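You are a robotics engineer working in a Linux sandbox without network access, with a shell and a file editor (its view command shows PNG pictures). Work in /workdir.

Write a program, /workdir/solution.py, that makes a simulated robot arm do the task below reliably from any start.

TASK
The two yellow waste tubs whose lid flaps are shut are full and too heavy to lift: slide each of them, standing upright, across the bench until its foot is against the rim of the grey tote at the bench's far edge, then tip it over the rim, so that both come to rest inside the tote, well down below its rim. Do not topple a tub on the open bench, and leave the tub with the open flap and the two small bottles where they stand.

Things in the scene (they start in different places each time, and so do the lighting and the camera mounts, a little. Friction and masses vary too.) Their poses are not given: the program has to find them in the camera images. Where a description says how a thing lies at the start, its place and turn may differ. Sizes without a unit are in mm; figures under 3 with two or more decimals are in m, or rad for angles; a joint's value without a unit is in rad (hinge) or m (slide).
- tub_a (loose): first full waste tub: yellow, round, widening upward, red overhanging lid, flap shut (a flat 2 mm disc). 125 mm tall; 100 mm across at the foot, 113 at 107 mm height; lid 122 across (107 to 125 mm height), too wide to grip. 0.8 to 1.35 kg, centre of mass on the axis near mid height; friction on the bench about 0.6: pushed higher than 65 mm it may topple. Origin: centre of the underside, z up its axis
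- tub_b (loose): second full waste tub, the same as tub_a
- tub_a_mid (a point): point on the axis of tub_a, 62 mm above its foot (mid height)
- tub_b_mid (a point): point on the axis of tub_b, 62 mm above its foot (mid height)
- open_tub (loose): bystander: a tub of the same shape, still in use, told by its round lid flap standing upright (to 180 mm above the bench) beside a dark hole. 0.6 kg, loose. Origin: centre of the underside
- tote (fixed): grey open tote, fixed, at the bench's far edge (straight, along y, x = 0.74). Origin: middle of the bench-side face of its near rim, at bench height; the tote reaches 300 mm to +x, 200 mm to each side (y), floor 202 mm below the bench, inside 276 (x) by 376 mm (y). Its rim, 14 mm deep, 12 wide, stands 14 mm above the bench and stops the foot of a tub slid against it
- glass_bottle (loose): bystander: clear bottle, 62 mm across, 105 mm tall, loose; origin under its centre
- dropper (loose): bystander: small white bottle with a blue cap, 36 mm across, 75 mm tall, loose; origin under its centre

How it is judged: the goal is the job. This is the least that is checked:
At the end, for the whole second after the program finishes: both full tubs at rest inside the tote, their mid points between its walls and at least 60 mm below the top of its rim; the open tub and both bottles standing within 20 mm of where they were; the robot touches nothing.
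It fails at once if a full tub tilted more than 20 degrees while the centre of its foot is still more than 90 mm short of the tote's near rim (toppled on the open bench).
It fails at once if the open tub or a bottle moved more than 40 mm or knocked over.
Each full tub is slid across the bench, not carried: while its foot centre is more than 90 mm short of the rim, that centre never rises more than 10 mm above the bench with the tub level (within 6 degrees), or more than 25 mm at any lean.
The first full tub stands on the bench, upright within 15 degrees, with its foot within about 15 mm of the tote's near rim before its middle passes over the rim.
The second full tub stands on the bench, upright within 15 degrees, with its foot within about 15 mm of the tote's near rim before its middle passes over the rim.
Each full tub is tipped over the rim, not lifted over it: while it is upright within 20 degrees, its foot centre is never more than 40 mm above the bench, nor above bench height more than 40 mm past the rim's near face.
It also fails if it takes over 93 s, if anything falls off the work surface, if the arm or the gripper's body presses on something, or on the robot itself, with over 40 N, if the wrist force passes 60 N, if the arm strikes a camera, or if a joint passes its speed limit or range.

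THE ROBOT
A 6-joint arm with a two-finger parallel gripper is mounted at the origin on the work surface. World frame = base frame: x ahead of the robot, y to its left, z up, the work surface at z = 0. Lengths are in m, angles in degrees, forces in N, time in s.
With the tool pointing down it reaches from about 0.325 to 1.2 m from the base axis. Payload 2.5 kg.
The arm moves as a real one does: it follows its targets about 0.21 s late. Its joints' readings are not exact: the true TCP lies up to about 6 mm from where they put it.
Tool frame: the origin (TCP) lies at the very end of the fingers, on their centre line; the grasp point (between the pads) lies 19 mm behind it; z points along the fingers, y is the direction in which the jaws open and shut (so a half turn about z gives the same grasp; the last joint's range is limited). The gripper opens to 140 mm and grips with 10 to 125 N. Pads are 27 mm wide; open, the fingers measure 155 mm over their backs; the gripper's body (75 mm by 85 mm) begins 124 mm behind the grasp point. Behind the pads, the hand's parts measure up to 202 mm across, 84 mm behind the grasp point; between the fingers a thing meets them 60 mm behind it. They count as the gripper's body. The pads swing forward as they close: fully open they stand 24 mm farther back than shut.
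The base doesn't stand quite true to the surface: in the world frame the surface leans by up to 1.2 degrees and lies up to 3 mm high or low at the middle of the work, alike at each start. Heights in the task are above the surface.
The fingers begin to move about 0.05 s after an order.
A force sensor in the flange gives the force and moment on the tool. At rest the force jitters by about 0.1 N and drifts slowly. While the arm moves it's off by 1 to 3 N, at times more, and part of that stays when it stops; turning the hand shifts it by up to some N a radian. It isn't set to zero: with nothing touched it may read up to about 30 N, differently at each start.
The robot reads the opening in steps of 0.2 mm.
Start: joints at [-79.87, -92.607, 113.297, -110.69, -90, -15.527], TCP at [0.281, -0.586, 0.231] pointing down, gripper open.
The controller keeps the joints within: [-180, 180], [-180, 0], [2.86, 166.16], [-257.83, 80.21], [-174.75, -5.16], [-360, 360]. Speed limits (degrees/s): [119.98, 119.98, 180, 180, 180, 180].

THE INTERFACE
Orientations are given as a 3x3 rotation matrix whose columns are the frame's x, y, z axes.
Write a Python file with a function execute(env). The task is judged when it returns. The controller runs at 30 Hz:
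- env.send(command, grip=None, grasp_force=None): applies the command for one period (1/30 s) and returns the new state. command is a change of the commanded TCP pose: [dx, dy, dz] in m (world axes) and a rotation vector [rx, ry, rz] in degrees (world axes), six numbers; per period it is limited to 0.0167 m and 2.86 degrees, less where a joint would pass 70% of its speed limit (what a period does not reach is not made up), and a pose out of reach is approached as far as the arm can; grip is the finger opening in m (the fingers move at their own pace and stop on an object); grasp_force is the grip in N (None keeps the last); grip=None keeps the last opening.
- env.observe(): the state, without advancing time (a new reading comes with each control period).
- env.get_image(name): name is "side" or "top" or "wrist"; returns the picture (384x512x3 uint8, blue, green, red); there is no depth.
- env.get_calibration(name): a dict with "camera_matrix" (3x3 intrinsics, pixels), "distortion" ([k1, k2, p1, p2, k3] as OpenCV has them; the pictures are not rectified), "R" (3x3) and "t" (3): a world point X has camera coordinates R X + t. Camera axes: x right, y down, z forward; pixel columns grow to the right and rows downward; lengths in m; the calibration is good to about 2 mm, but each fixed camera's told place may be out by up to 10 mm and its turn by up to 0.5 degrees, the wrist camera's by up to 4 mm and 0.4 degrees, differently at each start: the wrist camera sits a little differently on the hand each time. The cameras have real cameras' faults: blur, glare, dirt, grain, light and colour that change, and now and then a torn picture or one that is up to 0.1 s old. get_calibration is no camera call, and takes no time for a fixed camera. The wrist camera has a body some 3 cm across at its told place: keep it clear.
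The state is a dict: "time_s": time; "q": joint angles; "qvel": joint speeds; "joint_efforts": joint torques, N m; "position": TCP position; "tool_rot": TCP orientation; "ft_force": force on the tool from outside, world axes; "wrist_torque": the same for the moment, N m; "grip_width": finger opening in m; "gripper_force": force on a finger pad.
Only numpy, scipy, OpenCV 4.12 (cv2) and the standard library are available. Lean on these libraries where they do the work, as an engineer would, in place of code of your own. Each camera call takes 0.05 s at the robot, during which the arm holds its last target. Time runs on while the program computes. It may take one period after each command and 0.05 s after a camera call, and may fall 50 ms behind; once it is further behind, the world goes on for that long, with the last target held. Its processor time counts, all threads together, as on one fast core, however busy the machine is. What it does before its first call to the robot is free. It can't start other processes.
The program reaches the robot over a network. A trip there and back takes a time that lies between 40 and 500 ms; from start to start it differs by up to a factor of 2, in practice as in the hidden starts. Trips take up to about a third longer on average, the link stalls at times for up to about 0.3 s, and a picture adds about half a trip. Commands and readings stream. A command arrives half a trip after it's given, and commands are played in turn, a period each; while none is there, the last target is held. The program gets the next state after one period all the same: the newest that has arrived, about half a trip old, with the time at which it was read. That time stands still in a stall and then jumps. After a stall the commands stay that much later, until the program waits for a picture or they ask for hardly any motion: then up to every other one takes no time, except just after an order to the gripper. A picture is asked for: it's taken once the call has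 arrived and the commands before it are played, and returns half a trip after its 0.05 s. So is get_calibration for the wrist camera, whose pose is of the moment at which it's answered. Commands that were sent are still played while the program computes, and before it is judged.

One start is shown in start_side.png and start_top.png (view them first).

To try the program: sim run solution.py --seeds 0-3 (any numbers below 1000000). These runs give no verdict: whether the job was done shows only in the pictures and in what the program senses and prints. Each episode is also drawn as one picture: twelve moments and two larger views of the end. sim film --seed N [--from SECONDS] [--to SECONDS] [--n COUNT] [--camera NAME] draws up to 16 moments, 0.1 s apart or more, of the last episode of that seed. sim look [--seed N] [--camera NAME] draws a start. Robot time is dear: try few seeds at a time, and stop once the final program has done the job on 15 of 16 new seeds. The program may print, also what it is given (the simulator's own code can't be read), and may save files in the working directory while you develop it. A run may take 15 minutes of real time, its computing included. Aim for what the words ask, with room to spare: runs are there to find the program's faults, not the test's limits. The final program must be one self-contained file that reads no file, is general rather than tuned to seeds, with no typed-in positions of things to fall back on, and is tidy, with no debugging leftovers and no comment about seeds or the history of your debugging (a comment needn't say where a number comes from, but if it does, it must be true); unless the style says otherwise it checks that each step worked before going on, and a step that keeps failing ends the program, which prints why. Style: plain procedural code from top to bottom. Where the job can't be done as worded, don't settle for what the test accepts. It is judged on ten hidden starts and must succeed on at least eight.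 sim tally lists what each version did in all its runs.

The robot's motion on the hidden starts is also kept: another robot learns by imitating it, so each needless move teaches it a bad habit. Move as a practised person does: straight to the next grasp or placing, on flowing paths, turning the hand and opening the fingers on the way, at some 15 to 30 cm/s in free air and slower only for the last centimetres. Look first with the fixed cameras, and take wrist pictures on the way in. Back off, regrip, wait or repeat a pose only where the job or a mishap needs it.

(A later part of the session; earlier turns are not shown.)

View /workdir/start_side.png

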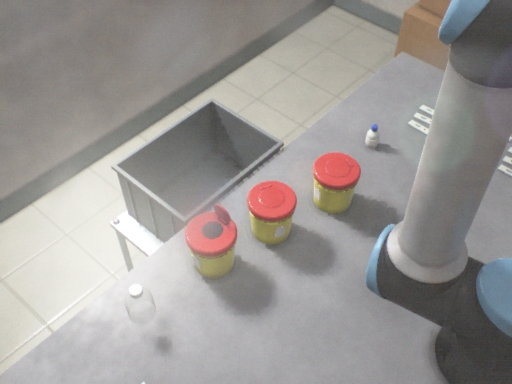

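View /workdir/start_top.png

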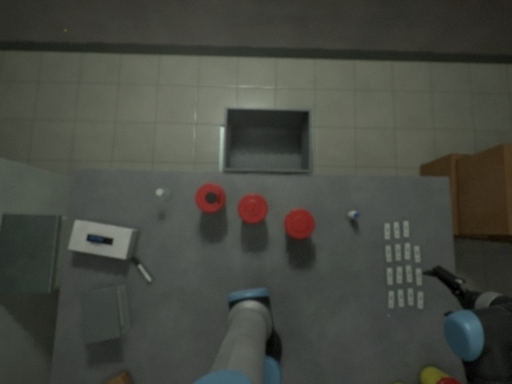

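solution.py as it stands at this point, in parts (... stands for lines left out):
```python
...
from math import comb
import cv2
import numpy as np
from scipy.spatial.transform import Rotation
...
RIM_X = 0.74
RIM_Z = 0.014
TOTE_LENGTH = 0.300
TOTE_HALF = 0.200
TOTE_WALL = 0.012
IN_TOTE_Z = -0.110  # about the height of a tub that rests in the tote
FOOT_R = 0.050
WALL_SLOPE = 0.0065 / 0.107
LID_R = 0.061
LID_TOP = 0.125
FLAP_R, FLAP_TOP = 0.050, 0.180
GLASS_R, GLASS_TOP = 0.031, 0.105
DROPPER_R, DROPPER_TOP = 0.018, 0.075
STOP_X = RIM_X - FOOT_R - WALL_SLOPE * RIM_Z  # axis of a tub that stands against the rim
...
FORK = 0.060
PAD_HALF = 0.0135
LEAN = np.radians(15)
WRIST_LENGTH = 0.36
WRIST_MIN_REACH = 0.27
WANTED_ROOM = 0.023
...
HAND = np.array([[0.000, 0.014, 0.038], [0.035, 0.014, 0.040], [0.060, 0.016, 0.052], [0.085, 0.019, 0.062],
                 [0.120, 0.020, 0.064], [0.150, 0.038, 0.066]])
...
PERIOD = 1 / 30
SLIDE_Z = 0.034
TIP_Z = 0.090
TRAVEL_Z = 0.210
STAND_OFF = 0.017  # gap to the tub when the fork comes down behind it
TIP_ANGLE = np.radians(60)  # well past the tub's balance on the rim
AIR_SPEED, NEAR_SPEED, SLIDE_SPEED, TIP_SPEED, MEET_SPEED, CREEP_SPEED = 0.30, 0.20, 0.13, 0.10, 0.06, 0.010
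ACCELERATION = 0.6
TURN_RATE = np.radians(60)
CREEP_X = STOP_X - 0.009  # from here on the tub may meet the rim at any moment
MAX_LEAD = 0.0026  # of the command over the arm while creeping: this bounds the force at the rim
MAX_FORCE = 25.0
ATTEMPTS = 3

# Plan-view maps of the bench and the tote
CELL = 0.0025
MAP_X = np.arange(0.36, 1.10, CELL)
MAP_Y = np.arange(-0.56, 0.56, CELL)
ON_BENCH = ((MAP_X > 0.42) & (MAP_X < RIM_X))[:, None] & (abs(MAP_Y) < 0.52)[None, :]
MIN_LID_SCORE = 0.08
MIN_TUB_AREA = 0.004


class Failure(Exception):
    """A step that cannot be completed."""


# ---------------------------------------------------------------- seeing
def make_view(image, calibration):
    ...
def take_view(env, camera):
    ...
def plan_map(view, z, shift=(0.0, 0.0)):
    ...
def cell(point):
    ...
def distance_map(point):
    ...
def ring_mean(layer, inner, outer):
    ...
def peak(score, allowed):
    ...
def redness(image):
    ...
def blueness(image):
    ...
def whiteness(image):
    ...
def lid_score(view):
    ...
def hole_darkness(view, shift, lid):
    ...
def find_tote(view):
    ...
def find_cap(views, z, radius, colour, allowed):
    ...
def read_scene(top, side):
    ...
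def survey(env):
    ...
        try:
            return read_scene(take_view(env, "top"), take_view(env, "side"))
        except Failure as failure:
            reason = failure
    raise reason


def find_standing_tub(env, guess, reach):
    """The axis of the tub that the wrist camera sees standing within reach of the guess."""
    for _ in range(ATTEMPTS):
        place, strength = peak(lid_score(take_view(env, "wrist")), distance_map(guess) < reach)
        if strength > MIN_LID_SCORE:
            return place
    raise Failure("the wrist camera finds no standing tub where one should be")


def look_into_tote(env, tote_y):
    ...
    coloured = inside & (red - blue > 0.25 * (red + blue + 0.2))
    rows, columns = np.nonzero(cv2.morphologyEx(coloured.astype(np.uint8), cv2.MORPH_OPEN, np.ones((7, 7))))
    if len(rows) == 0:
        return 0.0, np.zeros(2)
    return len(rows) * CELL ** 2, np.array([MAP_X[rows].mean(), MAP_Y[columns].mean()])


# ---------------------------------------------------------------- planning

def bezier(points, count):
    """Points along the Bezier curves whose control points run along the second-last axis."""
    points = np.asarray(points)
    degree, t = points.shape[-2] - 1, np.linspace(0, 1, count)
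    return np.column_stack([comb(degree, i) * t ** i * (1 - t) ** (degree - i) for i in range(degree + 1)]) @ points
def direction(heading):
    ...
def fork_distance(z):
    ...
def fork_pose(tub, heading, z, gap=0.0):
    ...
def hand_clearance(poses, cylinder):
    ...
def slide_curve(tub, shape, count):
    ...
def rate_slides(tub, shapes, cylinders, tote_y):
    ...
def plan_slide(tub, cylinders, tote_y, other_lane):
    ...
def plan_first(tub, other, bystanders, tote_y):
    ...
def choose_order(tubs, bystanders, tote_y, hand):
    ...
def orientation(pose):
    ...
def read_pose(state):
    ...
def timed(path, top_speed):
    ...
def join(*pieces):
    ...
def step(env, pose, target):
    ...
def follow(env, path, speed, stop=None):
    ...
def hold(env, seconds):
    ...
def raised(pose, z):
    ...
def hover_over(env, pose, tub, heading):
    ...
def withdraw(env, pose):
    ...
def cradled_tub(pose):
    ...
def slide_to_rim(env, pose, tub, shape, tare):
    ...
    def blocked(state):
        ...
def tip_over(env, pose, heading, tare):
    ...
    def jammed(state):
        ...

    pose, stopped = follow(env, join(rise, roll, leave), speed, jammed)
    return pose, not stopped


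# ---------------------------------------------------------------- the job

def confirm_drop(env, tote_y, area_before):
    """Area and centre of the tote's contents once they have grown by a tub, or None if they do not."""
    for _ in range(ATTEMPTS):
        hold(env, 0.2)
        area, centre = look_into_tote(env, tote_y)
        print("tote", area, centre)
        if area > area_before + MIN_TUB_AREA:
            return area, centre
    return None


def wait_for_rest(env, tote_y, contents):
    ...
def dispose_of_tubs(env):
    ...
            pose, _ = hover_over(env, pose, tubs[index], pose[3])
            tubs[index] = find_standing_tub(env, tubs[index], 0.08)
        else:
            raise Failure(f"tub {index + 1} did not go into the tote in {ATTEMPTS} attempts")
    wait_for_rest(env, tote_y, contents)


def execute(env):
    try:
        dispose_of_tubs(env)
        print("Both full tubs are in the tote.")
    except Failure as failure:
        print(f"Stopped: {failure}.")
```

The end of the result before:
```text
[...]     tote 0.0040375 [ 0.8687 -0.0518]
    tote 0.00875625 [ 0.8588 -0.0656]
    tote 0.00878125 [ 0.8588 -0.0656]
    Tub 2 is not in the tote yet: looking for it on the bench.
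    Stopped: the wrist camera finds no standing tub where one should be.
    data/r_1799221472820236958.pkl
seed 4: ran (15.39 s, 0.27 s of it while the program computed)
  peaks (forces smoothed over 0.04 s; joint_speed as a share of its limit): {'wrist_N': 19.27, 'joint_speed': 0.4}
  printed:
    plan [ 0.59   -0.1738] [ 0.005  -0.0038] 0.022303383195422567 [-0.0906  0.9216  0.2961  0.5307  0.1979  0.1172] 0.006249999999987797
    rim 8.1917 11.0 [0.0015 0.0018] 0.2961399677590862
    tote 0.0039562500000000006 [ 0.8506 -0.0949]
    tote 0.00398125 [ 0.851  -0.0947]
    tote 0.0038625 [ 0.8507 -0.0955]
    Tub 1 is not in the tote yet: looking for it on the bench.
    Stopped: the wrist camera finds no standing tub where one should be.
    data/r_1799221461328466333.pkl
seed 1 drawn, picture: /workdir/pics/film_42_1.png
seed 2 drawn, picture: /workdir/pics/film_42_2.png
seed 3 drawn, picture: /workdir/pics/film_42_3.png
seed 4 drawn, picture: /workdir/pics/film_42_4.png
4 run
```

```bash
cd /workdir; cat > w1.py <<'E'
import pickle,glob,sys
from solution import *
M=[]
for f in sorted(glob.glob('data/r_*'))[-int(sys.argv[1]):]:
    d=pickle.load(open(f,'rb')); W=[m for m in d['im'] if m[0]=='wrist']
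    r=[cv2.resize(m[1],None,fx=.62,fy=.62,interpolation=cv2.INTER_AREA) for m in W][:6]; r+=[r[0]*0]*(6-len(r)); M.append(np.hstack(r))
cv2.imwrite('m_w.png',np.vstack(M))
E
python w1.py 4
```

View /workdir/m_w.png

View /workdir/pics/film_42_1.png

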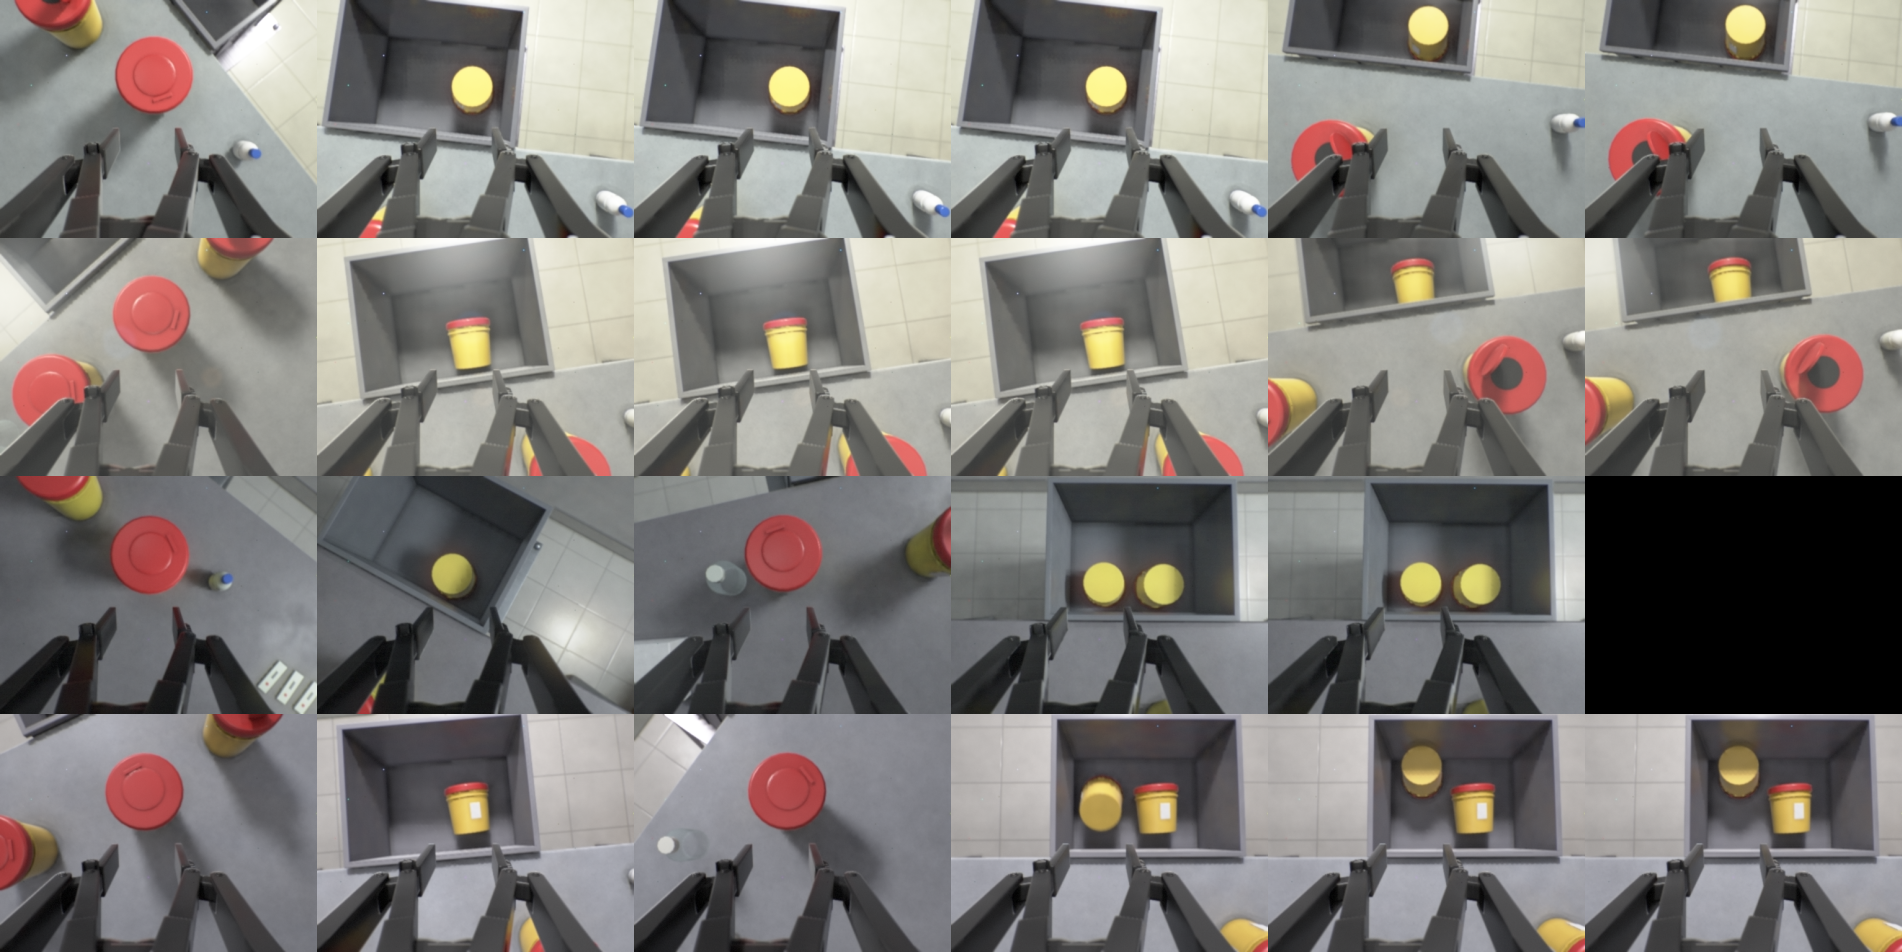

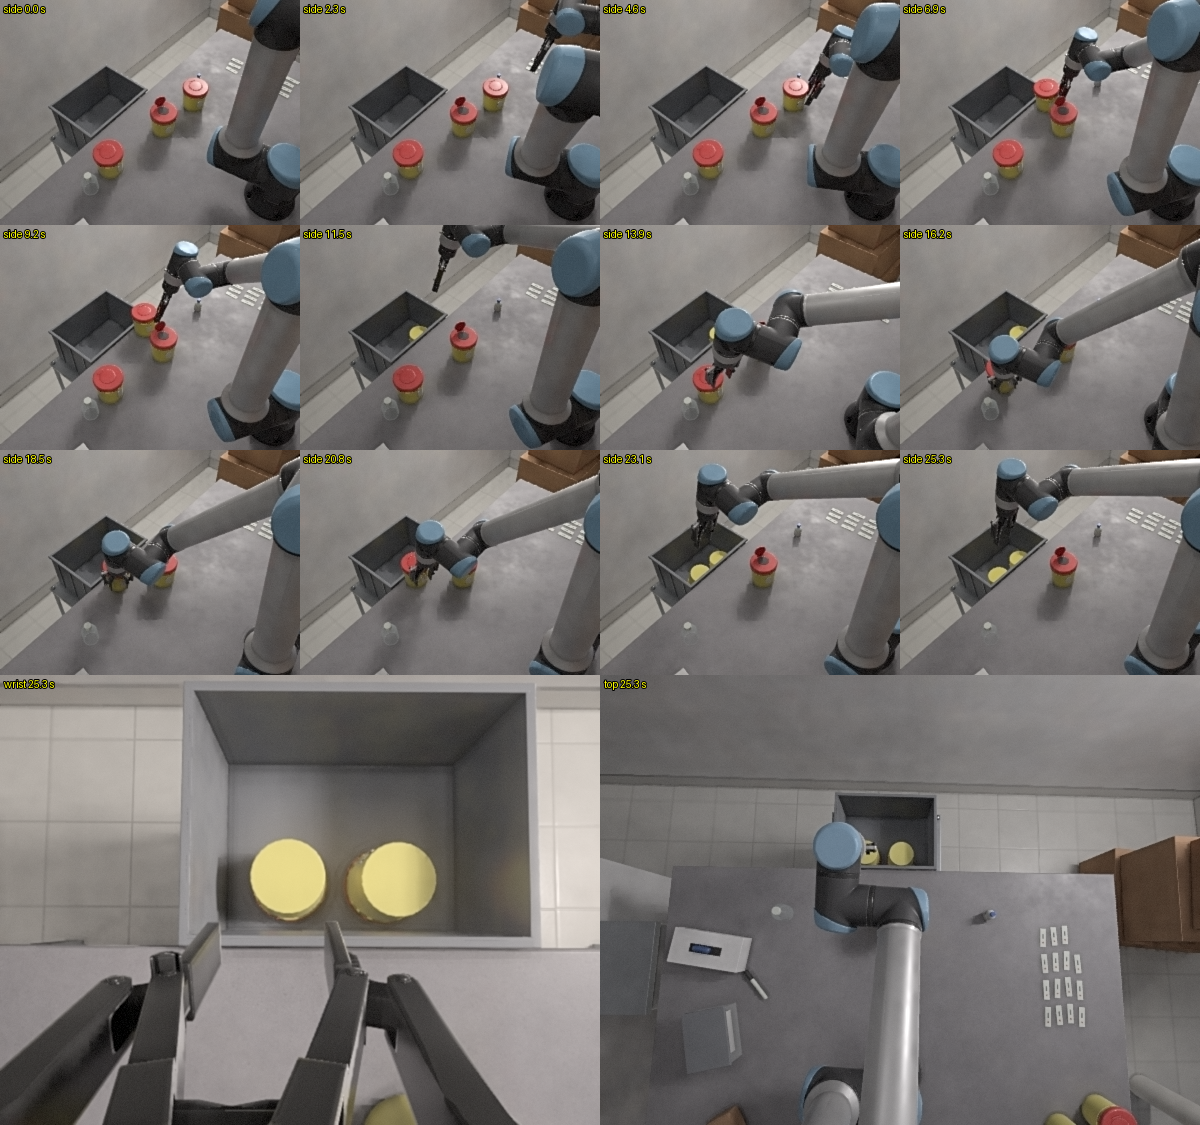

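```bash
cd /workdir; cat > w2.py <<'E'
import pickle,glob,sys
from solution import *
M=[]
for f in sorted(glob.glob('data/r_*'))[-int(sys.argv[1]):]:
    d=pickle.load(open(f,'rb')); W=[m for m in d['im'] if m[0]=='wrist']
    r=[]
    for m in W:
        c=-m[2]['R'].T@m[2]['t']
        if c[0]<.72: continue
        p=plan_map(make_view(m[1],m[2]),IN_TOTE_Z)[140:290,110:340]
        b,g,rd=cv2.split(cv2.blur(p,(3,3))); ch=(rd-b)/(rd+b+.2)
        r.append(np.hstack([np.clip(p*100,0,255).astype('u1'),cv2.applyColorMap(np.clip(ch*510,0,255).astype('u1'),cv2.COLORMAP_JET)]))
    r=r[:4]; r+=[r[0]*0]*(4-len(r)); M.append(np.hstack(r))
cv2.imwrite('m_w.png',np.vstack(M))
E
python w2.py 5
```

View /workdir/m_w.png

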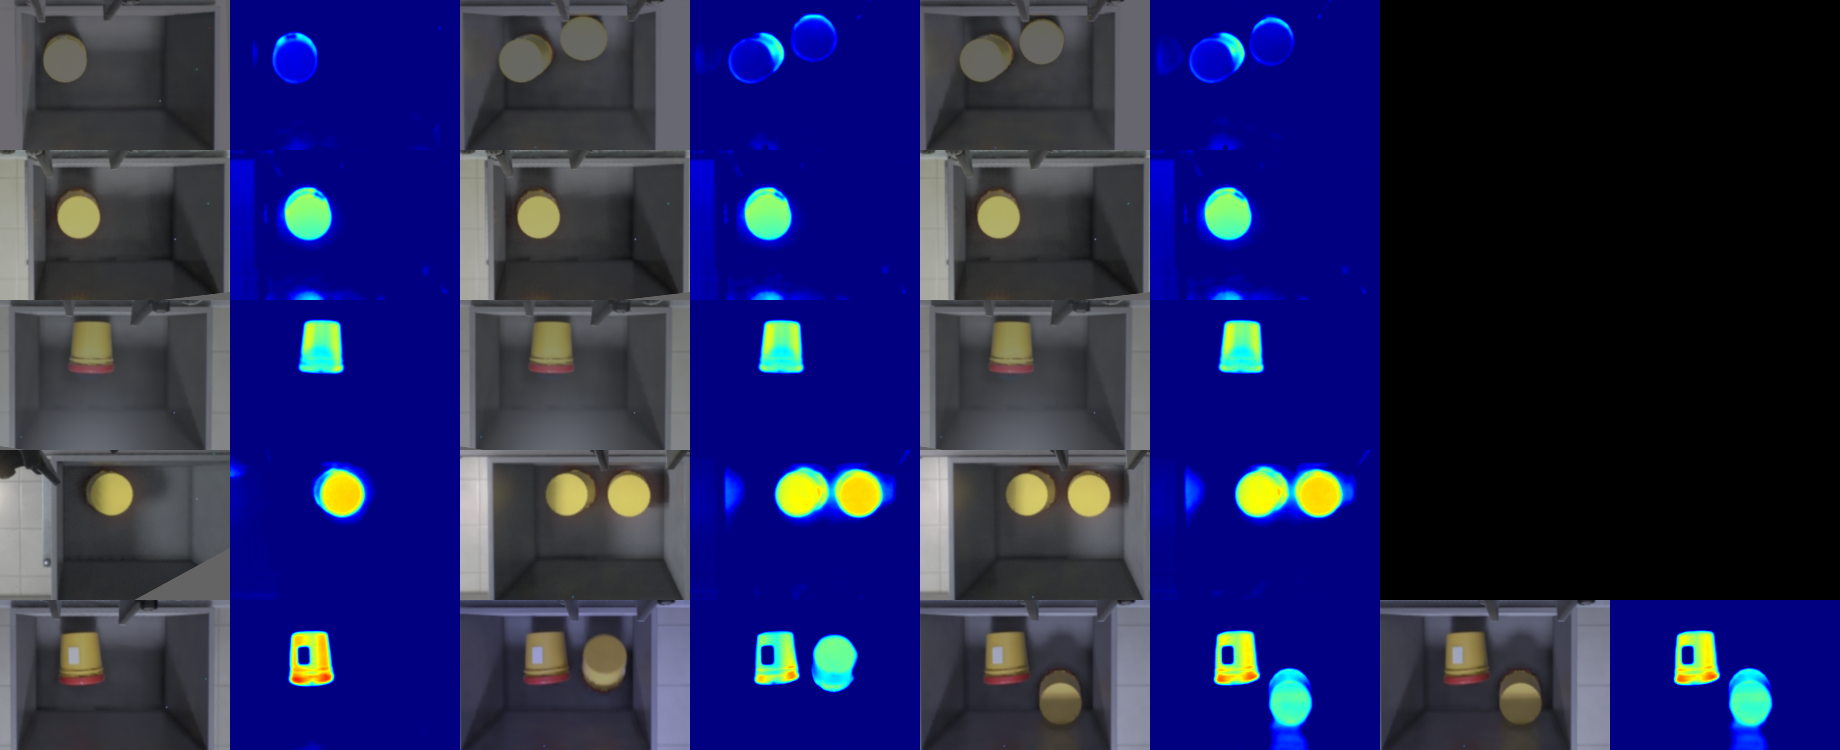

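```bash
cd /workdir; python - <<'E'
s=open('solution.py').read()
a=s.index("def find_standing_tub"); b=s.index("# ---------------------------------------------------------------- planning")
s=s[:a]+'''def standing_tub(view, guess, reach):
    """The axis of a tub that stands within reach of the guess, or None."""
    place, strength = peak(lid_score(view), distance_map(guess) < reach)
    return place if strength > MIN_LID_SCORE else None


def locate_tub(env, guess, reach):
    for _ in range(ATTEMPTS):
        place = standing_tub(take_view(env, "wrist"), guess, reach)
        if place is not None:
            return place
    raise Failure("the wrist camera finds no standing tub where one should be")


def tote_contents(view, tote_y):
    """The places of the map cells in the tote that are yellow or red rather than grey."""
    image = cv2.blur(plan_map(view, IN_TOTE_Z), (3, 3))
    inside = (abs(MAP_X - RIM_X - TOTE_LENGTH / 2) < TOTE_LENGTH / 2)[:, None] & (abs(MAP_Y - tote_y) < TOTE_HALF)
    blue, _, red = cv2.split(image / np.median(image[inside], axis=0))
    warmth = red - blue
    coloured = inside & (warmth > max(0.06, 0.25 * np.percentile(warmth[inside], 97)))
    rows, columns = np.nonzero(cv2.morphologyEx(coloured.astype(np.uint8), cv2.MORPH_OPEN, np.ones((11, 11))))
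    return np.column_stack([MAP_X[rows], MAP_Y[columns]])


'''+s[b:]
s=s.replace("MIN_TUB_AREA = 0.004\n","MIN_TUB_CELLS = 0.006 / CELL ** 2\n")
s=s[:s.index("def confirm_drop")]+'''def confirm_at_rest(env, view, tote_y):
    """Watch the tote until two tubs are seen lying still in it."""
    contents = tote_contents(view, tote_y)
    for _ in range(15):
        hold(env, 0.3)
        before, contents = contents, tote_contents(take_view(env, "wrist"), tote_y)
        print("rest", len(contents) * CELL ** 2, contents.mean(axis=0) - before.mean(axis=0))
        if min(len(before), len(contents)) > 2 * MIN_TUB_CELLS:
            if np.linalg.norm(contents.mean(axis=0) - before.mean(axis=0)) < 0.0015:
                return
    raise Failure("both tubs went over the rim, but they are not seen at rest in the tote")


def dispose_of_tubs(env):
    tubs, bystanders, tote_y = survey(env)
    pose = read_pose(env.observe())
    tubs = choose_order(tubs, bystanders, tote_y, pose[:2])
    taken_lane = None
    for index in range(2):
        for _ in range(ATTEMPTS):
            if taken_lane is None:
                _, room, shape = plan_first(tubs[0], tubs[1], bystanders, tote_y)
            else:
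                _, room, shape = plan_slide(tubs[1], bystanders, tote_y, taken_lane)
            if room < -0.005:
                raise Failure("there is no way to slide a tub to the tote without pushing a bystander")

            # The wrist camera corrects the fixed cameras' error, which is common to the whole scene.
            pose, tare = hover_over(env, pose, tubs[index], shape[1])
            error = locate_tub(env, tubs[index], 0.035) - tubs[index]
            print("plan", tubs[index], error, room, shape, tote_y)
            tubs += error
            bystanders[:, :2] += error
            tote_y += error[1]
            shape[0] += error[1]

            pose, at_rim = slide_to_rim(env, pose, tubs[index], shape, tare)
            place, tipped = cradled_tub(pose), False
            if at_rim:
                pose, tipped = tip_over(env, pose, shape[5], tare)
            if not tipped:
                pose = withdraw(env, pose)

            hold(env, 0.2)
            view = take_view(env, "wrist")
            place = standing_tub(view, place, 0.07) if at_rim else locate_tub(env, place, 0.09)
            if place is None:
                break
            print(f"Tub {index + 1} still stands on the bench.")
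            tubs[index] = place
        else:
            raise Failure(f"tub {index + 1} did not go over the rim in {ATTEMPTS} attempts")
        contents = tote_contents(view, tote_y)
        taken_lane = contents[:, 1].mean() if len(contents) > MIN_TUB_CELLS else shape[0]
        print("tote", len(contents) * CELL ** 2, taken_lane)
    confirm_at_rest(env, view, tote_y)


'''+s[s.index("def execute"):]
open('solution.py','w').write(s)
E
cat > w2.py <<'E'
import pickle,glob,sys
from solution import *
M=[]
for f in sorted(glob.glob('data/r_*'))[-int(sys.argv[1]):]:
    d=pickle.load(open(f,'rb')); W=[m for m in d['im'] if m[0]=='wrist']
    ty=read_scene(*[make_view(m[1],m[2]) for m in d['im'][:2]])[2]
    r=[]
    for m in W:
        c=-m[2]['R'].T@m[2]['t']
        if c[0]<.72: continue
        v=make_view(m[1],m[2]); p=np.clip(plan_map(v,IN_TOTE_Z)*100,0,255).astype('u1'); q=p.copy()
        C=tote_contents(v,ty)
        for x in C: q[cell(x)]=(0,255,0)
        print('%.4f %.3f'%(len(C)*CELL**2,peak(lid_score(v),distance_map((STOP_X,c[1]))<.07)[1]),end=' | ')
        r.append(np.hstack([p[140:290,110:340],q[140:290,110:340]]))
    print()
    r=r[:4]; r+=[r[0]*0]*(4-len(r)); M.append(np.hstack(r))
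cv2.imwrite('m_w.png',np.vstack(M))
E
python w2.py 5
```

View /workdir/m_w.png

```text
0.0123 0.002 | 0.0256 0.002 | 0.0250 0.002 | 
0.0119 0.004 | 0.0118 0.004 | 0.0119 0.004 | 
0.0136 0.018 | 0.0134 0.019 | 0.0134 0.020 | 
0.0102 0.003 | 0.0225 0.009 | 0.0224 0.009 | 
0.0121 0.021 | 0.0255 0.001 | 0.0237 0.000 | 0.0237 0.000 |
```

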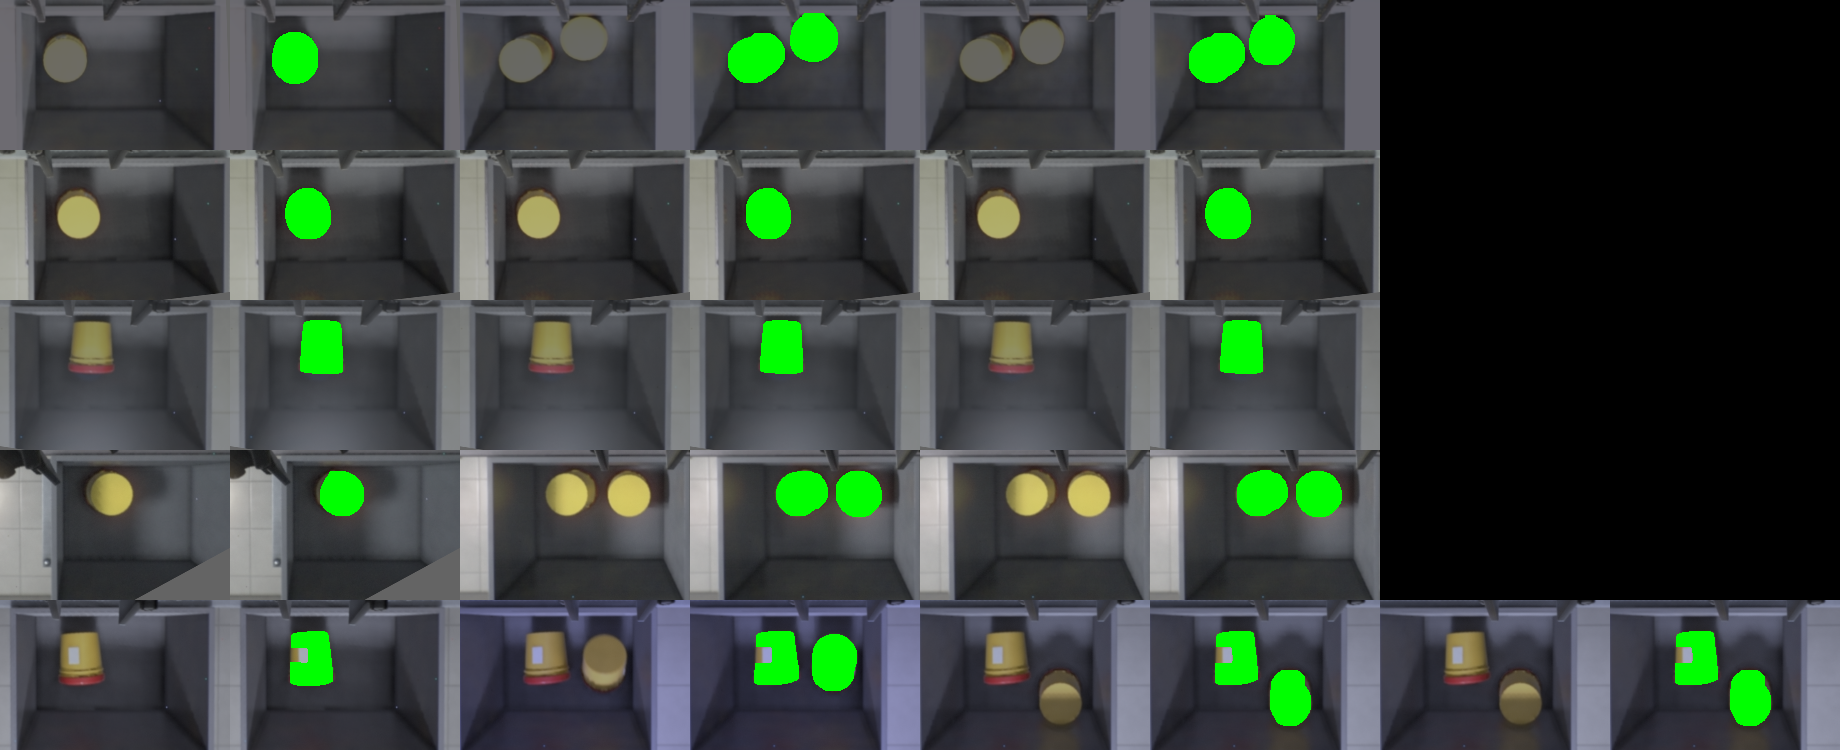

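```bash
cd /workdir; sed -i 's/MIN_TUB_CELLS = 0.006/MIN_TUB_CELLS = 0.008/' solution.py
cat >> wrap.py <<'E'
    d['end']={n:(env.get_image(n),env.get_calibration(n)) for n in ('top','side','wrist')}
    _pk.dump(d,open(f,'wb'))
E
cat > ev.py <<'E'
import pickle,glob,sys
from solution import *
np.set_printoptions(precision=1,suppress=True,linewidth=200)
M=[]
for f in sorted(glob.glob('data/r_*'))[-int(sys.argv[1]):]:
    d=pickle.load(open(f,'rb'))
    V=[make_view(m[1],m[2]) for m in d['im'][:2]]
    tubs,by,ty=read_scene(*V)
    E=[make_view(*d['end'][n]) for n in ('top','side')]
    out=[]
    for c,z,h in ((by[0],.122,30),(by[2],.105,12),(by[3],.06,12)):
        best=(0,None)
        for a,b in zip(V,E):
            r,k=cell(c); A=plan_map(a,z)[r-h:r+h,k-h:k+h]; B=plan_map(b,z)[r-h-12:r+h+12,k-h-12:k+h+12]
            m=cv2.matchTemplate(B,A,cv2.TM_CCOEFF_NORMED); _,v,_,l=cv2.minMaxLoc(m)
            if v>best[0]: best=(v,(np.array(l)-12)*2.5)
        out.append('%.2f %s'%best)
    q=np.array([s['q'] for s in d['st']])
    print(f[-10:-4],*out,'elbow max %.0f'%q[:,2].max(),sep=' | ')
    w=cv2.resize(d['end']['wrist'][0],(320,240),interpolation=cv2.INTER_AREA); cv2.putText(w,f[-10:-4],(5,230),0,.6,(0,255,0),2)
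    M.append(np.hstack([w,cv2.resize(d['end']['side'][0],(320,240),interpolation=cv2.INTER_AREA)]))
M+=[M[0]*0]*(-len(M)%3)
cv2.imwrite('m_w.png',np.vstack([np.hstack(M[i:i+3]) for i in range(0,len(M),3)]))
E
cat solution.py wrap.py > dev.py; sim run dev.py --seeds 16-19;  sim run dev.py --seeds 26-27; python ev.py 6
```

View /workdir/m_w.png

```text
seed 16: ran (33.82 s, 0.34 s of it while the program computed)
  peaks (forces smoothed over 0.04 s; joint_speed as a share of its limit): {'wrist_N': 30.32, 'joint_speed': 0.36}
  printed:
    plan [ 0.6025 -0.245 ] [0.0025 0.0075] 0.021122604748445403 [-0.1146  0.7632  0.6761  0.3117  0.2247  0.1458] -0.015000000000011724
    rim 8.5 11.0 [0.0014 0.0039] 0.6760858536770992
    tote 0.013362500000000001 -0.09582553788588459
    plan [0.4975 0.3025] [-0.0075  0.0025] 0.020898570966729906 [ 0.1007 -0.8411 -0.5475  0.3483  0.1894 -0.4079] -0.00750000000001194
    rim 20.575 11.0 [ 0.0007 -0.0027] -0.5474596590554743
    tote 0.02031875 0.03524377114732654
    rest 0.021593750000000002 [ 0.0126 -0.02  ]
    rest 0.024612500000000002 [ 0.0031 -0.0148]
    rest 0.02068125 [-0.0044  0.0205]
    rest 0.024575 [ 0.0044 -0.0195]
    rest 0.019825000000000002 [-0.0002  0.0148]
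    rest 0.0239625 [-0.0001 -0.012 ]
    rest 0.0234625 [ 0.0031 -0.0075]
    rest 0.019637500000000002 [-0.0081  0.0297]
    rest 0.02381875 [ 0.0048 -0.0218]
    rest 0.018575 [-0.005  0.027]
    rest 0.023125 [ 0.0041 -0.0238]
    rest 0.0173625 [-0.0016  0.0235]
    rest 0.0221375 [ 0.0005 -0.0188]
    rest 0.024612500000000002 [ 0.0025 -0.0122]
    rest 0.021125 [-0.0038  0.0177]
    Stopped: both tubs went over the rim, but they are not seen at rest in the tote.
    data/r_1799221577064094695.pkl
seed 17: ran (26.09 s, 0.34 s of it while the program computed)
  peaks (forces smoothed over 0.04 s; joint_speed as a share of its limit): {'wrist_N': 24.7, 'joint_speed': 0.38}
  printed:
    plan [ 0.5137 -0.2113] [0.0038 0.0013] 0.02113357720190915 [-0.1333  0.4409  0.2766  0.6817  0.2693  0.1672] -0.036250000000011134
    rim 8.0333 11.0 [0.0019 0.0017] 0.2766220366977649
    tote 0.012775 -0.13040606653621273
    plan [0.52  0.325] [-0.0075 -0.0025] 0.021043494611283766 [ 0.0692 -1.0731 -0.5849  0.818   0.2173 -0.3819] -0.03500000000001108
    rim 20.1417 11.0 [-0.0004 -0.0026] -0.5849016455915974
    tote 0.025500000000000002 -0.04635355392157964
    rest 0.02544375 [0.0234 0.0065]
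    rest 0.02548125 [-0.     -0.0001]
    Both full tubs are in the tote.
    data/r_1799221571130790058.pkl
seed 18: ran (26.52 s, 0.33 s of it while the program computed)
  peaks (forces smoothed over 0.04 s; joint_speed as a share of its limit): {'wrist_N': 25.98, 'joint_speed': 0.41}
  printed:
    plan [ 0.645  -0.2263] [ 0.0075 -0.0137] 0.013548927322288492 [-0.0769  1.5529  0.698   0.4405  0.2932 -0.2006] 0.02874999999998721
    rim 9.0583 11.0 [0.0016 0.0041] 0.6979564837981754
    tote 0.0108375 -0.07573096885814187
    plan [0.5925 0.2975] [-0.0125  0.0075] 0.006186135225366915 [ 0.1077 -0.6416 -0.6026  0.4859  0.3145 -0.0223] 0.014999999999987308
    rim 20.7333 11.0 [ 0.0005 -0.003 ] -0.6026431271322484
    tote 0.026475000000000002 0.027582034938608762
    rest 0.0265125 [-0.0003  0.0008]
    Both full tubs are in the tote.
    data/r_1799221575257371412.pkl
seed 19: ran (25.42 s, 0.35 s of it while the program computed)
  peaks (forces smoothed over 0.04 s; joint_speed as a share of its limit): {'wrist_N': 22.98, 'joint_speed': 0.4}
  printed:
    plan [ 0.505 -0.24 ] [ 0.0025 -0.0025] 0.027925147609423173 [-0.0428  0.9393  0.3569  0.4551  0.2364  0.    ] 0.049999999999986944
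    rim 9.2 11.0 [0.0004 0.002 ] 0.3568691940733078
    tote 0.0107375 -0.04831344586729851
    plan [0.56 0.26] [0. 0.] 0.02383045632218128 [ 0.1404 -0.9136 -0.3426  0.6041  0.2377  0.0055] 0.047499999999987
    rim 19.875 11.0 [-0.0001 -0.0015] -0.3426419593072921
    tote 0.022875 0.03883743169397625
    rest 0.022687500000000003 [-0.0002  0.0003]
    Both full tubs are in the tote.
    data/r_1799221571588850391.pkl
seed 16 drawn, picture: /workdir/pics/film_46_16.png
seed 17 drawn, picture: /workdir/pics/film_46_17.png
seed 18 drawn, picture: /workdir/pics/film_46_18.png
seed 19 drawn, picture: /workdir/pics/film_46_19.png
4 run
seed 26: ran (22.88 s, 0.34 s of it while the program computed)
  peaks (forces smoothed over 0.04 s; joint_speed as a share of its limit): {'wrist_N': 24.02, 'joint_speed': 0.39}
  printed:
    plan [ 0.61 -0.17] [ 0.0025 -0.005 ] 0.02184789730238824 [-0.1238  0.6249  0.4251  0.1681  0.3499 -0.1464] -0.030000000000011403
    rim 7.225 11.0 [0.0013 0.0024] 0.4251434949629079
    tote 0.01306875 -0.11900526064085115
    plan [0.5925 0.1775] [-0.0075  0.0075] 0.022858129297756498 [ 0.058  -1.0684 -0.4543  0.5095  0.2478 -0.0259] -0.035000000000011355
    rim 17.45 11.0 [-0.0004 -0.002 ] -0.454273150126591
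    tote 0.026062500000000002 -0.03219424460432785
    rest 0.025906250000000002 [ 0.0001 -0.0004]
    Both full tubs are in the tote.
    data/r_1799221599223545064.pkl
seed 27: ran (23.67 s, 0.33 s of it while the program computed)
  peaks (forces smoothed over 0.04 s; joint_speed as a share of its limit): {'wrist_N': 25.9, 'joint_speed': 0.51}
  printed:
    plan [ 0.5837 -0.1538] [ 0.0038 -0.0013] 0.024834397040744412 [-0.1102  0.4587  0.2327  0.3005  0.369   0.0037] -0.018750000000011723
    rim 7.3333 11.0 [0.0009 0.0012] 0.23268467903044796
    tote 0.01335625 -0.12058259241928879
    plan [0.6425 0.225 ] [-0.01    0.0025] 0.020611227552121084 [ 0.0851 -1.5782 -0.6085  0.3708  0.3346 -0.4061] -0.020000000000011835
    rim 17.7917 11.0 [ 0.0006 -0.003 ] -0.6084866405897339
    tote 0.02431875 -0.017963891030595005
    rest 0.022275 [ 0.0087 -0.0074]
    rest 0.0222125 [ 0.0003 -0.0003]
    Both full tubs are in the tote.
    data/r_1799221598296950199.pkl
seed 26 drawn, picture: /workdir/pics/film_48_26.png
seed 27 drawn, picture: /workdir/pics/film_48_27.png
2 run
790058 | 0.96 [0. 0.] | 1.00 [0. 0.] | 0.99 [0. 0.] | elbow max 144
850391 | 0.99 [0. 0.] | 1.00 [0. 0.] | 0.99 [0. 0.] | elbow max 137
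371412 | 0.69 [0.  2.5] | 1.00 [0. 0.] | 1.00 [0. 0.] | elbow max 136
094695 | 0.93 [0. 0.] | 0.98 [0. 0.] | 0.99 [0. 0.] | elbow max 134
950199 | 0.83 [2.5 0. ] | 0.99 [0. 0.] | 1.00 [0. 0.] | elbow max 141
545064 | 0.69 [0.  2.5] | 1.00 [0. 0.] | 0.99 [0. 0.] | elbow max 136
```

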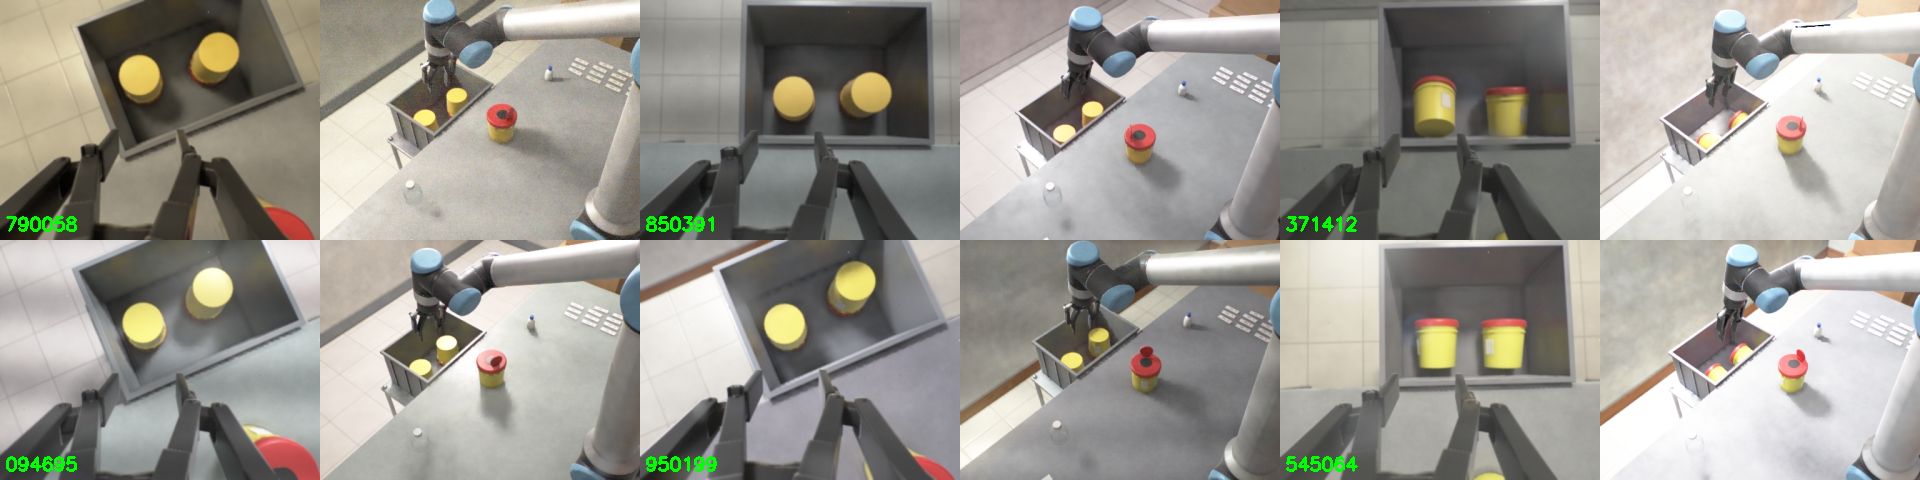

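```bash
cd /workdir; python - <<'E'
s=open('solution.py').read()
s=s.replace('''    inside = (abs(MAP_X - RIM_X - TOTE_LENGTH / 2) < TOTE_LENGTH / 2)[:, None] & (abs(MAP_Y - tote_y) < TOTE_HALF)
    blue''','''    inside = tote_cells(tote_y)
    blue''')
s=s.replace('''def tote_contents(''','''def tote_cells(tote_y):
    return (abs(MAP_X - RIM_X - TOTE_LENGTH / 2) < TOTE_LENGTH / 2)[:, None] & (abs(MAP_Y - tote_y) < TOTE_HALF)


def tote_contents(''')
s=s.replace('''

# ---------------------------------------------------------------- planning''','''

def tote_motion(before, after, tote_y):
    """How far the most mobile fifth of the edges in the tote has moved between two views."""
    edges = []
    for view in (before, after):
        grey = np.log(plan_map(view, IN_TOTE_Z)[..., 1] + 0.1)
        detail = cv2.GaussianBlur(grey, (0, 0), 1) - cv2.GaussianBlur(grey, (0, 0), 3)
        edges.append(np.clip(128 + 500 * detail, 0, 255).astype(np.uint8))
    corners = cv2.goodFeaturesToTrack(edges[0], 30, 0.01, 5, mask=tote_cells(tote_y).astype(np.uint8), blockSize=9)
    if corners is None:
        return np.inf
    moved = cv2.calcOpticalFlowPyrLK(*edges, corners, None, maxLevel=1)[0]
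    return CELL * np.percentile(np.linalg.norm(moved - corners, axis=-1), 80)


# ---------------------------------------------------------------- planning''')
a=s.index("def confirm_at_rest"); b=s.index("def dispose_of_tubs")
s=s[:a]+'''def confirm_at_rest(env, view, tote_y):
    """Watch the tote until two tubs are seen lying still in it."""
    for _ in range(10):
        hold(env, 0.3)
        before, view = view, take_view(env, "wrist")
        print("rest", len(tote_contents(view, tote_y)) * CELL ** 2, tote_motion(before, view, tote_y))
        if len(tote_contents(view, tote_y)) > 2 * MIN_TUB_CELLS and tote_motion(before, view, tote_y) < 0.0015:
            return
    raise Failure("both tubs went over the rim, but they are not seen at rest in the tote")


'''+s[b:]
open('solution.py','w').write(s)
E
cat > w3.py <<'E'
import pickle,glob,sys
from solution import *
for f in sorted(glob.glob('data/r_*')):
    d=pickle.load(open(f,'rb')); W=[m for m in d['im'] if m[0]=='wrist']
    ty=read_scene(*[make_view(m[1],m[2]) for m in d['im'][:2]])[2]
    V=[make_view(m[1],m[2]) for m in W[3:]]+([make_view(*d['end']['wrist'])] if 'end' in d else [])
    print(f[-10:-4],['%.1f'%(1000*tote_motion(a,b,ty)) for a,b in zip(V,V[1:])])
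E
python w3.py
```

```text
327307 ['2.0']
466333 ['20.6', '2.7', '0.6']
642423 ['44.1', '5.9', '1.2']
198877 ['0.5']
236958 ['21.6', '0.2', '12.8', '2.4', '0.7']
790058 ['0.8', '0.1', '0.1']
850391 ['0.9', '0.2']
371412 ['0.5', '0.1']
094695 ['20.6', '0.3', '0.4', '0.3', '0.3', '0.4', '0.3', '0.4', '0.3', '0.4', '0.3', '0.3', '0.3', '0.4', '0.4', '0.1']
950199 ['5.7', '0.1', '0.1']
545064 ['0.5', '0.1']
```

```bash
cd /workdir; sed -i 's/axis=-1), 80)/axis=-1), 90)/; s/most mobile fifth/most mobile tenth/; s/< 0.0015:/< 0.002:/' solution.py; python w3.py
cat solution.py wrap.py > dev.py; sim run dev.py --seeds 2-2 | grep -v picture; sim run dev.py --seeds 5-8| grep -v picture; sim run dev.py --seeds 34-34| grep -v picture; python ev.py 6
```

View /workdir/m_w.png

```text
327307 ['3.8']
466333 ['32.9', '2.7', '1.0']
642423 ['63.8', '8.0', '1.3']
198877 ['0.6']
236958 ['53.5', '0.2', '19.5', '2.5', '0.8']
790058 ['22.1', '0.2', '0.2']
850391 ['1.0', '0.3']
371412 ['0.7', '0.1']
094695 ['21.6', '0.4', '0.5', '0.4', '0.4', '0.4', '0.4', '0.4', '0.3', '0.4', '0.4', '0.4', '0.4', '0.4', '0.5', '0.1']
950199 ['6.4', '0.1', '0.1']
545064 ['0.6', '0.2']
seed 2: ran (24.58 s, 0.33 s of it while the program computed)
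  peaks (forces smoothed over 0.04 s; joint_speed as a share of its limit): {'wrist_N': 32.29, 'joint_speed': 0.4}
  printed:
    plan [0.5625 0.0375] [-0.0025 -0.0025] 0.022041600581039576 [-0.0523 -0.7378 -0.3379  0.5947  0.2166 -0.1473] -0.02250000000001162
    rim 8.5167 11.0 [ 0.0007 -0.0017] -0.33787415599579923
    tote 0.013550000000000001 -0.05660401291513993
    plan [0.575  0.2325] [-0.0025  0.    ] 0.027934690420339043 [ 0.0748 -1.1431 -0.4204  0.4717  0.2614 -0.0157] -0.02500000000001167
    rim 19.1667 11.0 [ 0.0006 -0.002 ] -0.4204415885501752
    tote 0.027162500000000003 0.005627013345593044
    rest 0.0268375 0.0010585668
    Both full tubs are in the tote.
    data/r_1799221661355121351.pkl
1 run
seed 5: ran (26.09 s, 0.35 s of it while the program computed)
  peaks (forces smoothed over 0.04 s; joint_speed as a share of its limit): {'wrist_N': 20.68, 'joint_speed': 0.4}
  printed:
    plan [ 0.535  -0.0263] [ 0.0075 -0.0013] 0.042558578834873725 [0.1026 0.8096 0.2943 0.3346 0.292  0.0063] 0.03374999999998716
    rim 8.5333 11.0 [-0.0005  0.0014] 0.2942527315924219
    tote 0.012306250000000001 0.09538344337225615
    plan [ 0.5275 -0.265 ] [-0.     -0.0025] 0.022991537163323462 [-0.0623  0.9504  0.4004  0.411   0.2342  0.0018] 0.03249999999998705
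    rim 20.1667 11.0 [0.001  0.0023] 0.40039446037185467
    tote 0.02690625 0.03684901277582927
    rest 0.0246625 0.0037683165
    rest 0.02465625 0.00016910976
    Both full tubs are in the tote.
    data/r_1799221684884230488.pkl
seed 6: ran (25.97 s, 0.36 s of it while the program computed)
  peaks (forces smoothed over 0.04 s; joint_speed as a share of its limit): {'wrist_N': 21.98, 'joint_speed': 0.45}
  printed:
    plan [0.5175 0.27  ] [0.0025 0.005 ] 0.02908975174817181 [ 0.0717 -0.9787 -0.3711  0.3671  0.2823 -0.0026] -0.02000000000001167
    rim 9.9083 11.0 [-0.0003 -0.0016] -0.37108837562937536
    tote 0.012668750000000001 0.08001480019732228
    plan [ 0.5075 -0.02  ] [-0.005  -0.0075] 0.022418640490324108 [-0.0508 -0.0569 -0.2518  0.4438  0.5668 -0.1143] -0.01500000000001189
    rim 20.1167 11.0 [-0.0001 -0.0011] -0.2518325678806851
    tote 0.02533125 -0.016567974340006703
    rest 0.02365 0.025603682
    rest 0.0238125 0.0015060328
    Both full tubs are in the tote.
    data/r_1799221683586384936.pkl
seed 7: ran (23.68 s, 0.39 s of it while the program computed)
  peaks (forces smoothed over 0.04 s; joint_speed as a share of its limit): {'wrist_N': 23.34, 'joint_speed': 0.29}
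  printed:
    plan [ 0.5537 -0.0325] [0.0013 0.005 ] 0.02569637144481768 [-0.0348  0.001  -0.0091  0.326   0.3943 -0.0041] 0.04749999999998684
    rim 7.5417 11.0 [ 0.0002 -0.    ] -0.009065017017980539
    tote 0.014243750000000001 -0.028698990785443582
    plan [0.5175 0.175 ] [-0.0075 -0.005 ] 0.18568377637232816 [ 0.1437 -0.1687 -0.1197  0.4483  0.2816  0.0024] 0.05249999999998657
    rim 17.6667 11.0 [-0.0001 -0.0005] -0.11965468333222361
    tote 0.026687500000000003 0.05568793911005709
    rest 0.02498125 0.015902687
    rest 0.025018750000000003 0.00015165181
    Both full tubs are in the tote.
    data/r_1799221682388311487.pkl
seed 8: ran (24.34 s, 0.34 s of it while the program computed)
  peaks (forces smoothed over 0.04 s; joint_speed as a share of its limit): {'wrist_N': 24.8, 'joint_speed': 0.25}
  printed:
    plan [ 0.47   -0.0288] [0.0025 0.0162] 0.09847967133910243 [-0.0376 -0.001  -0.0326  0.1777  0.363   0.004 ] 0.04124999999998716
    rim 8.225 11.0 [ 0.0006 -0.0001] -0.032619421637795354
    tote 0.0130875 -0.022190783190078375
    plan [0.5275 0.2075] [-0.0075 -0.005 ] 0.1733573200110558 [ 0.1485 -0.3872 -0.1937  0.333   0.3479  0.0067] 0.05749999999998684
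    rim 18.4333 11.0 [-0.0007 -0.0008] -0.1936790086083438
    tote 0.02684375 0.03016181606517945
    rest 0.024806250000000002 0.013345985
    rest 0.024825 0.0002635307
    Both full tubs are in the tote.
    data/r_1799221686415798707.pkl
4 run
seed 34: ran (25.77 s, 0.33 s of it while the program computed)
  peaks (forces smoothed over 0.04 s; joint_speed as a share of its limit): {'wrist_N': 28.14, 'joint_speed': 0.43}
  printed:
    plan [0.5412 0.01  ] [0.0013 0.0075] 0.02172340078358831 [0.0596 0.2835 0.2676 0.2178 0.1631 0.0275] 0.03499999999998716
    rim 8.375 11.0 [0.001  0.0014] 0.26757016046340076
    tote 0.0117625 0.06262353878850953
    plan [ 0.5625 -0.2225] [ 0.     -0.0075] 0.07560936955520817 [-0.0587  1.1055  0.3875  0.5089  0.2338  0.0035] 0.042499999999986895
    rim 19.5667 11.0 [0.001  0.0022] 0.38753461557588165
    tote 0.02558125 -0.007661250916210215
    rest 0.02471875 0.004602226
    rest 0.024712500000000002 0.00019866283
    Both full tubs are in the tote.
    data/r_1799221706627964412.pkl
1 run
121351 | 1.00 [0. 0.] | 1.00 [0. 0.] | 1.00 [0. 0.] | elbow max 145
311487 | 1.00 [0. 0.] | 1.00 [0. 0.] | 1.00 [0. 0.] | elbow max 151
384936 | 0.98 [0. 0.] | 0.99 [0. 0.] | 0.99 [0. 0.] | elbow max 156
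230488 | 1.00 [0. 0.] | 1.00 [0. 0.] | 0.91 [-2.5  0. ] | elbow max 144
798707 | 1.00 [0. 0.] | 0.99 [0. 0.] | 1.00 [0. 0.] | elbow max 158
964412 | 1.00 [0. 0.] | 1.00 [0. 0.] | 1.00 [0. 0.] | elbow max 151
```

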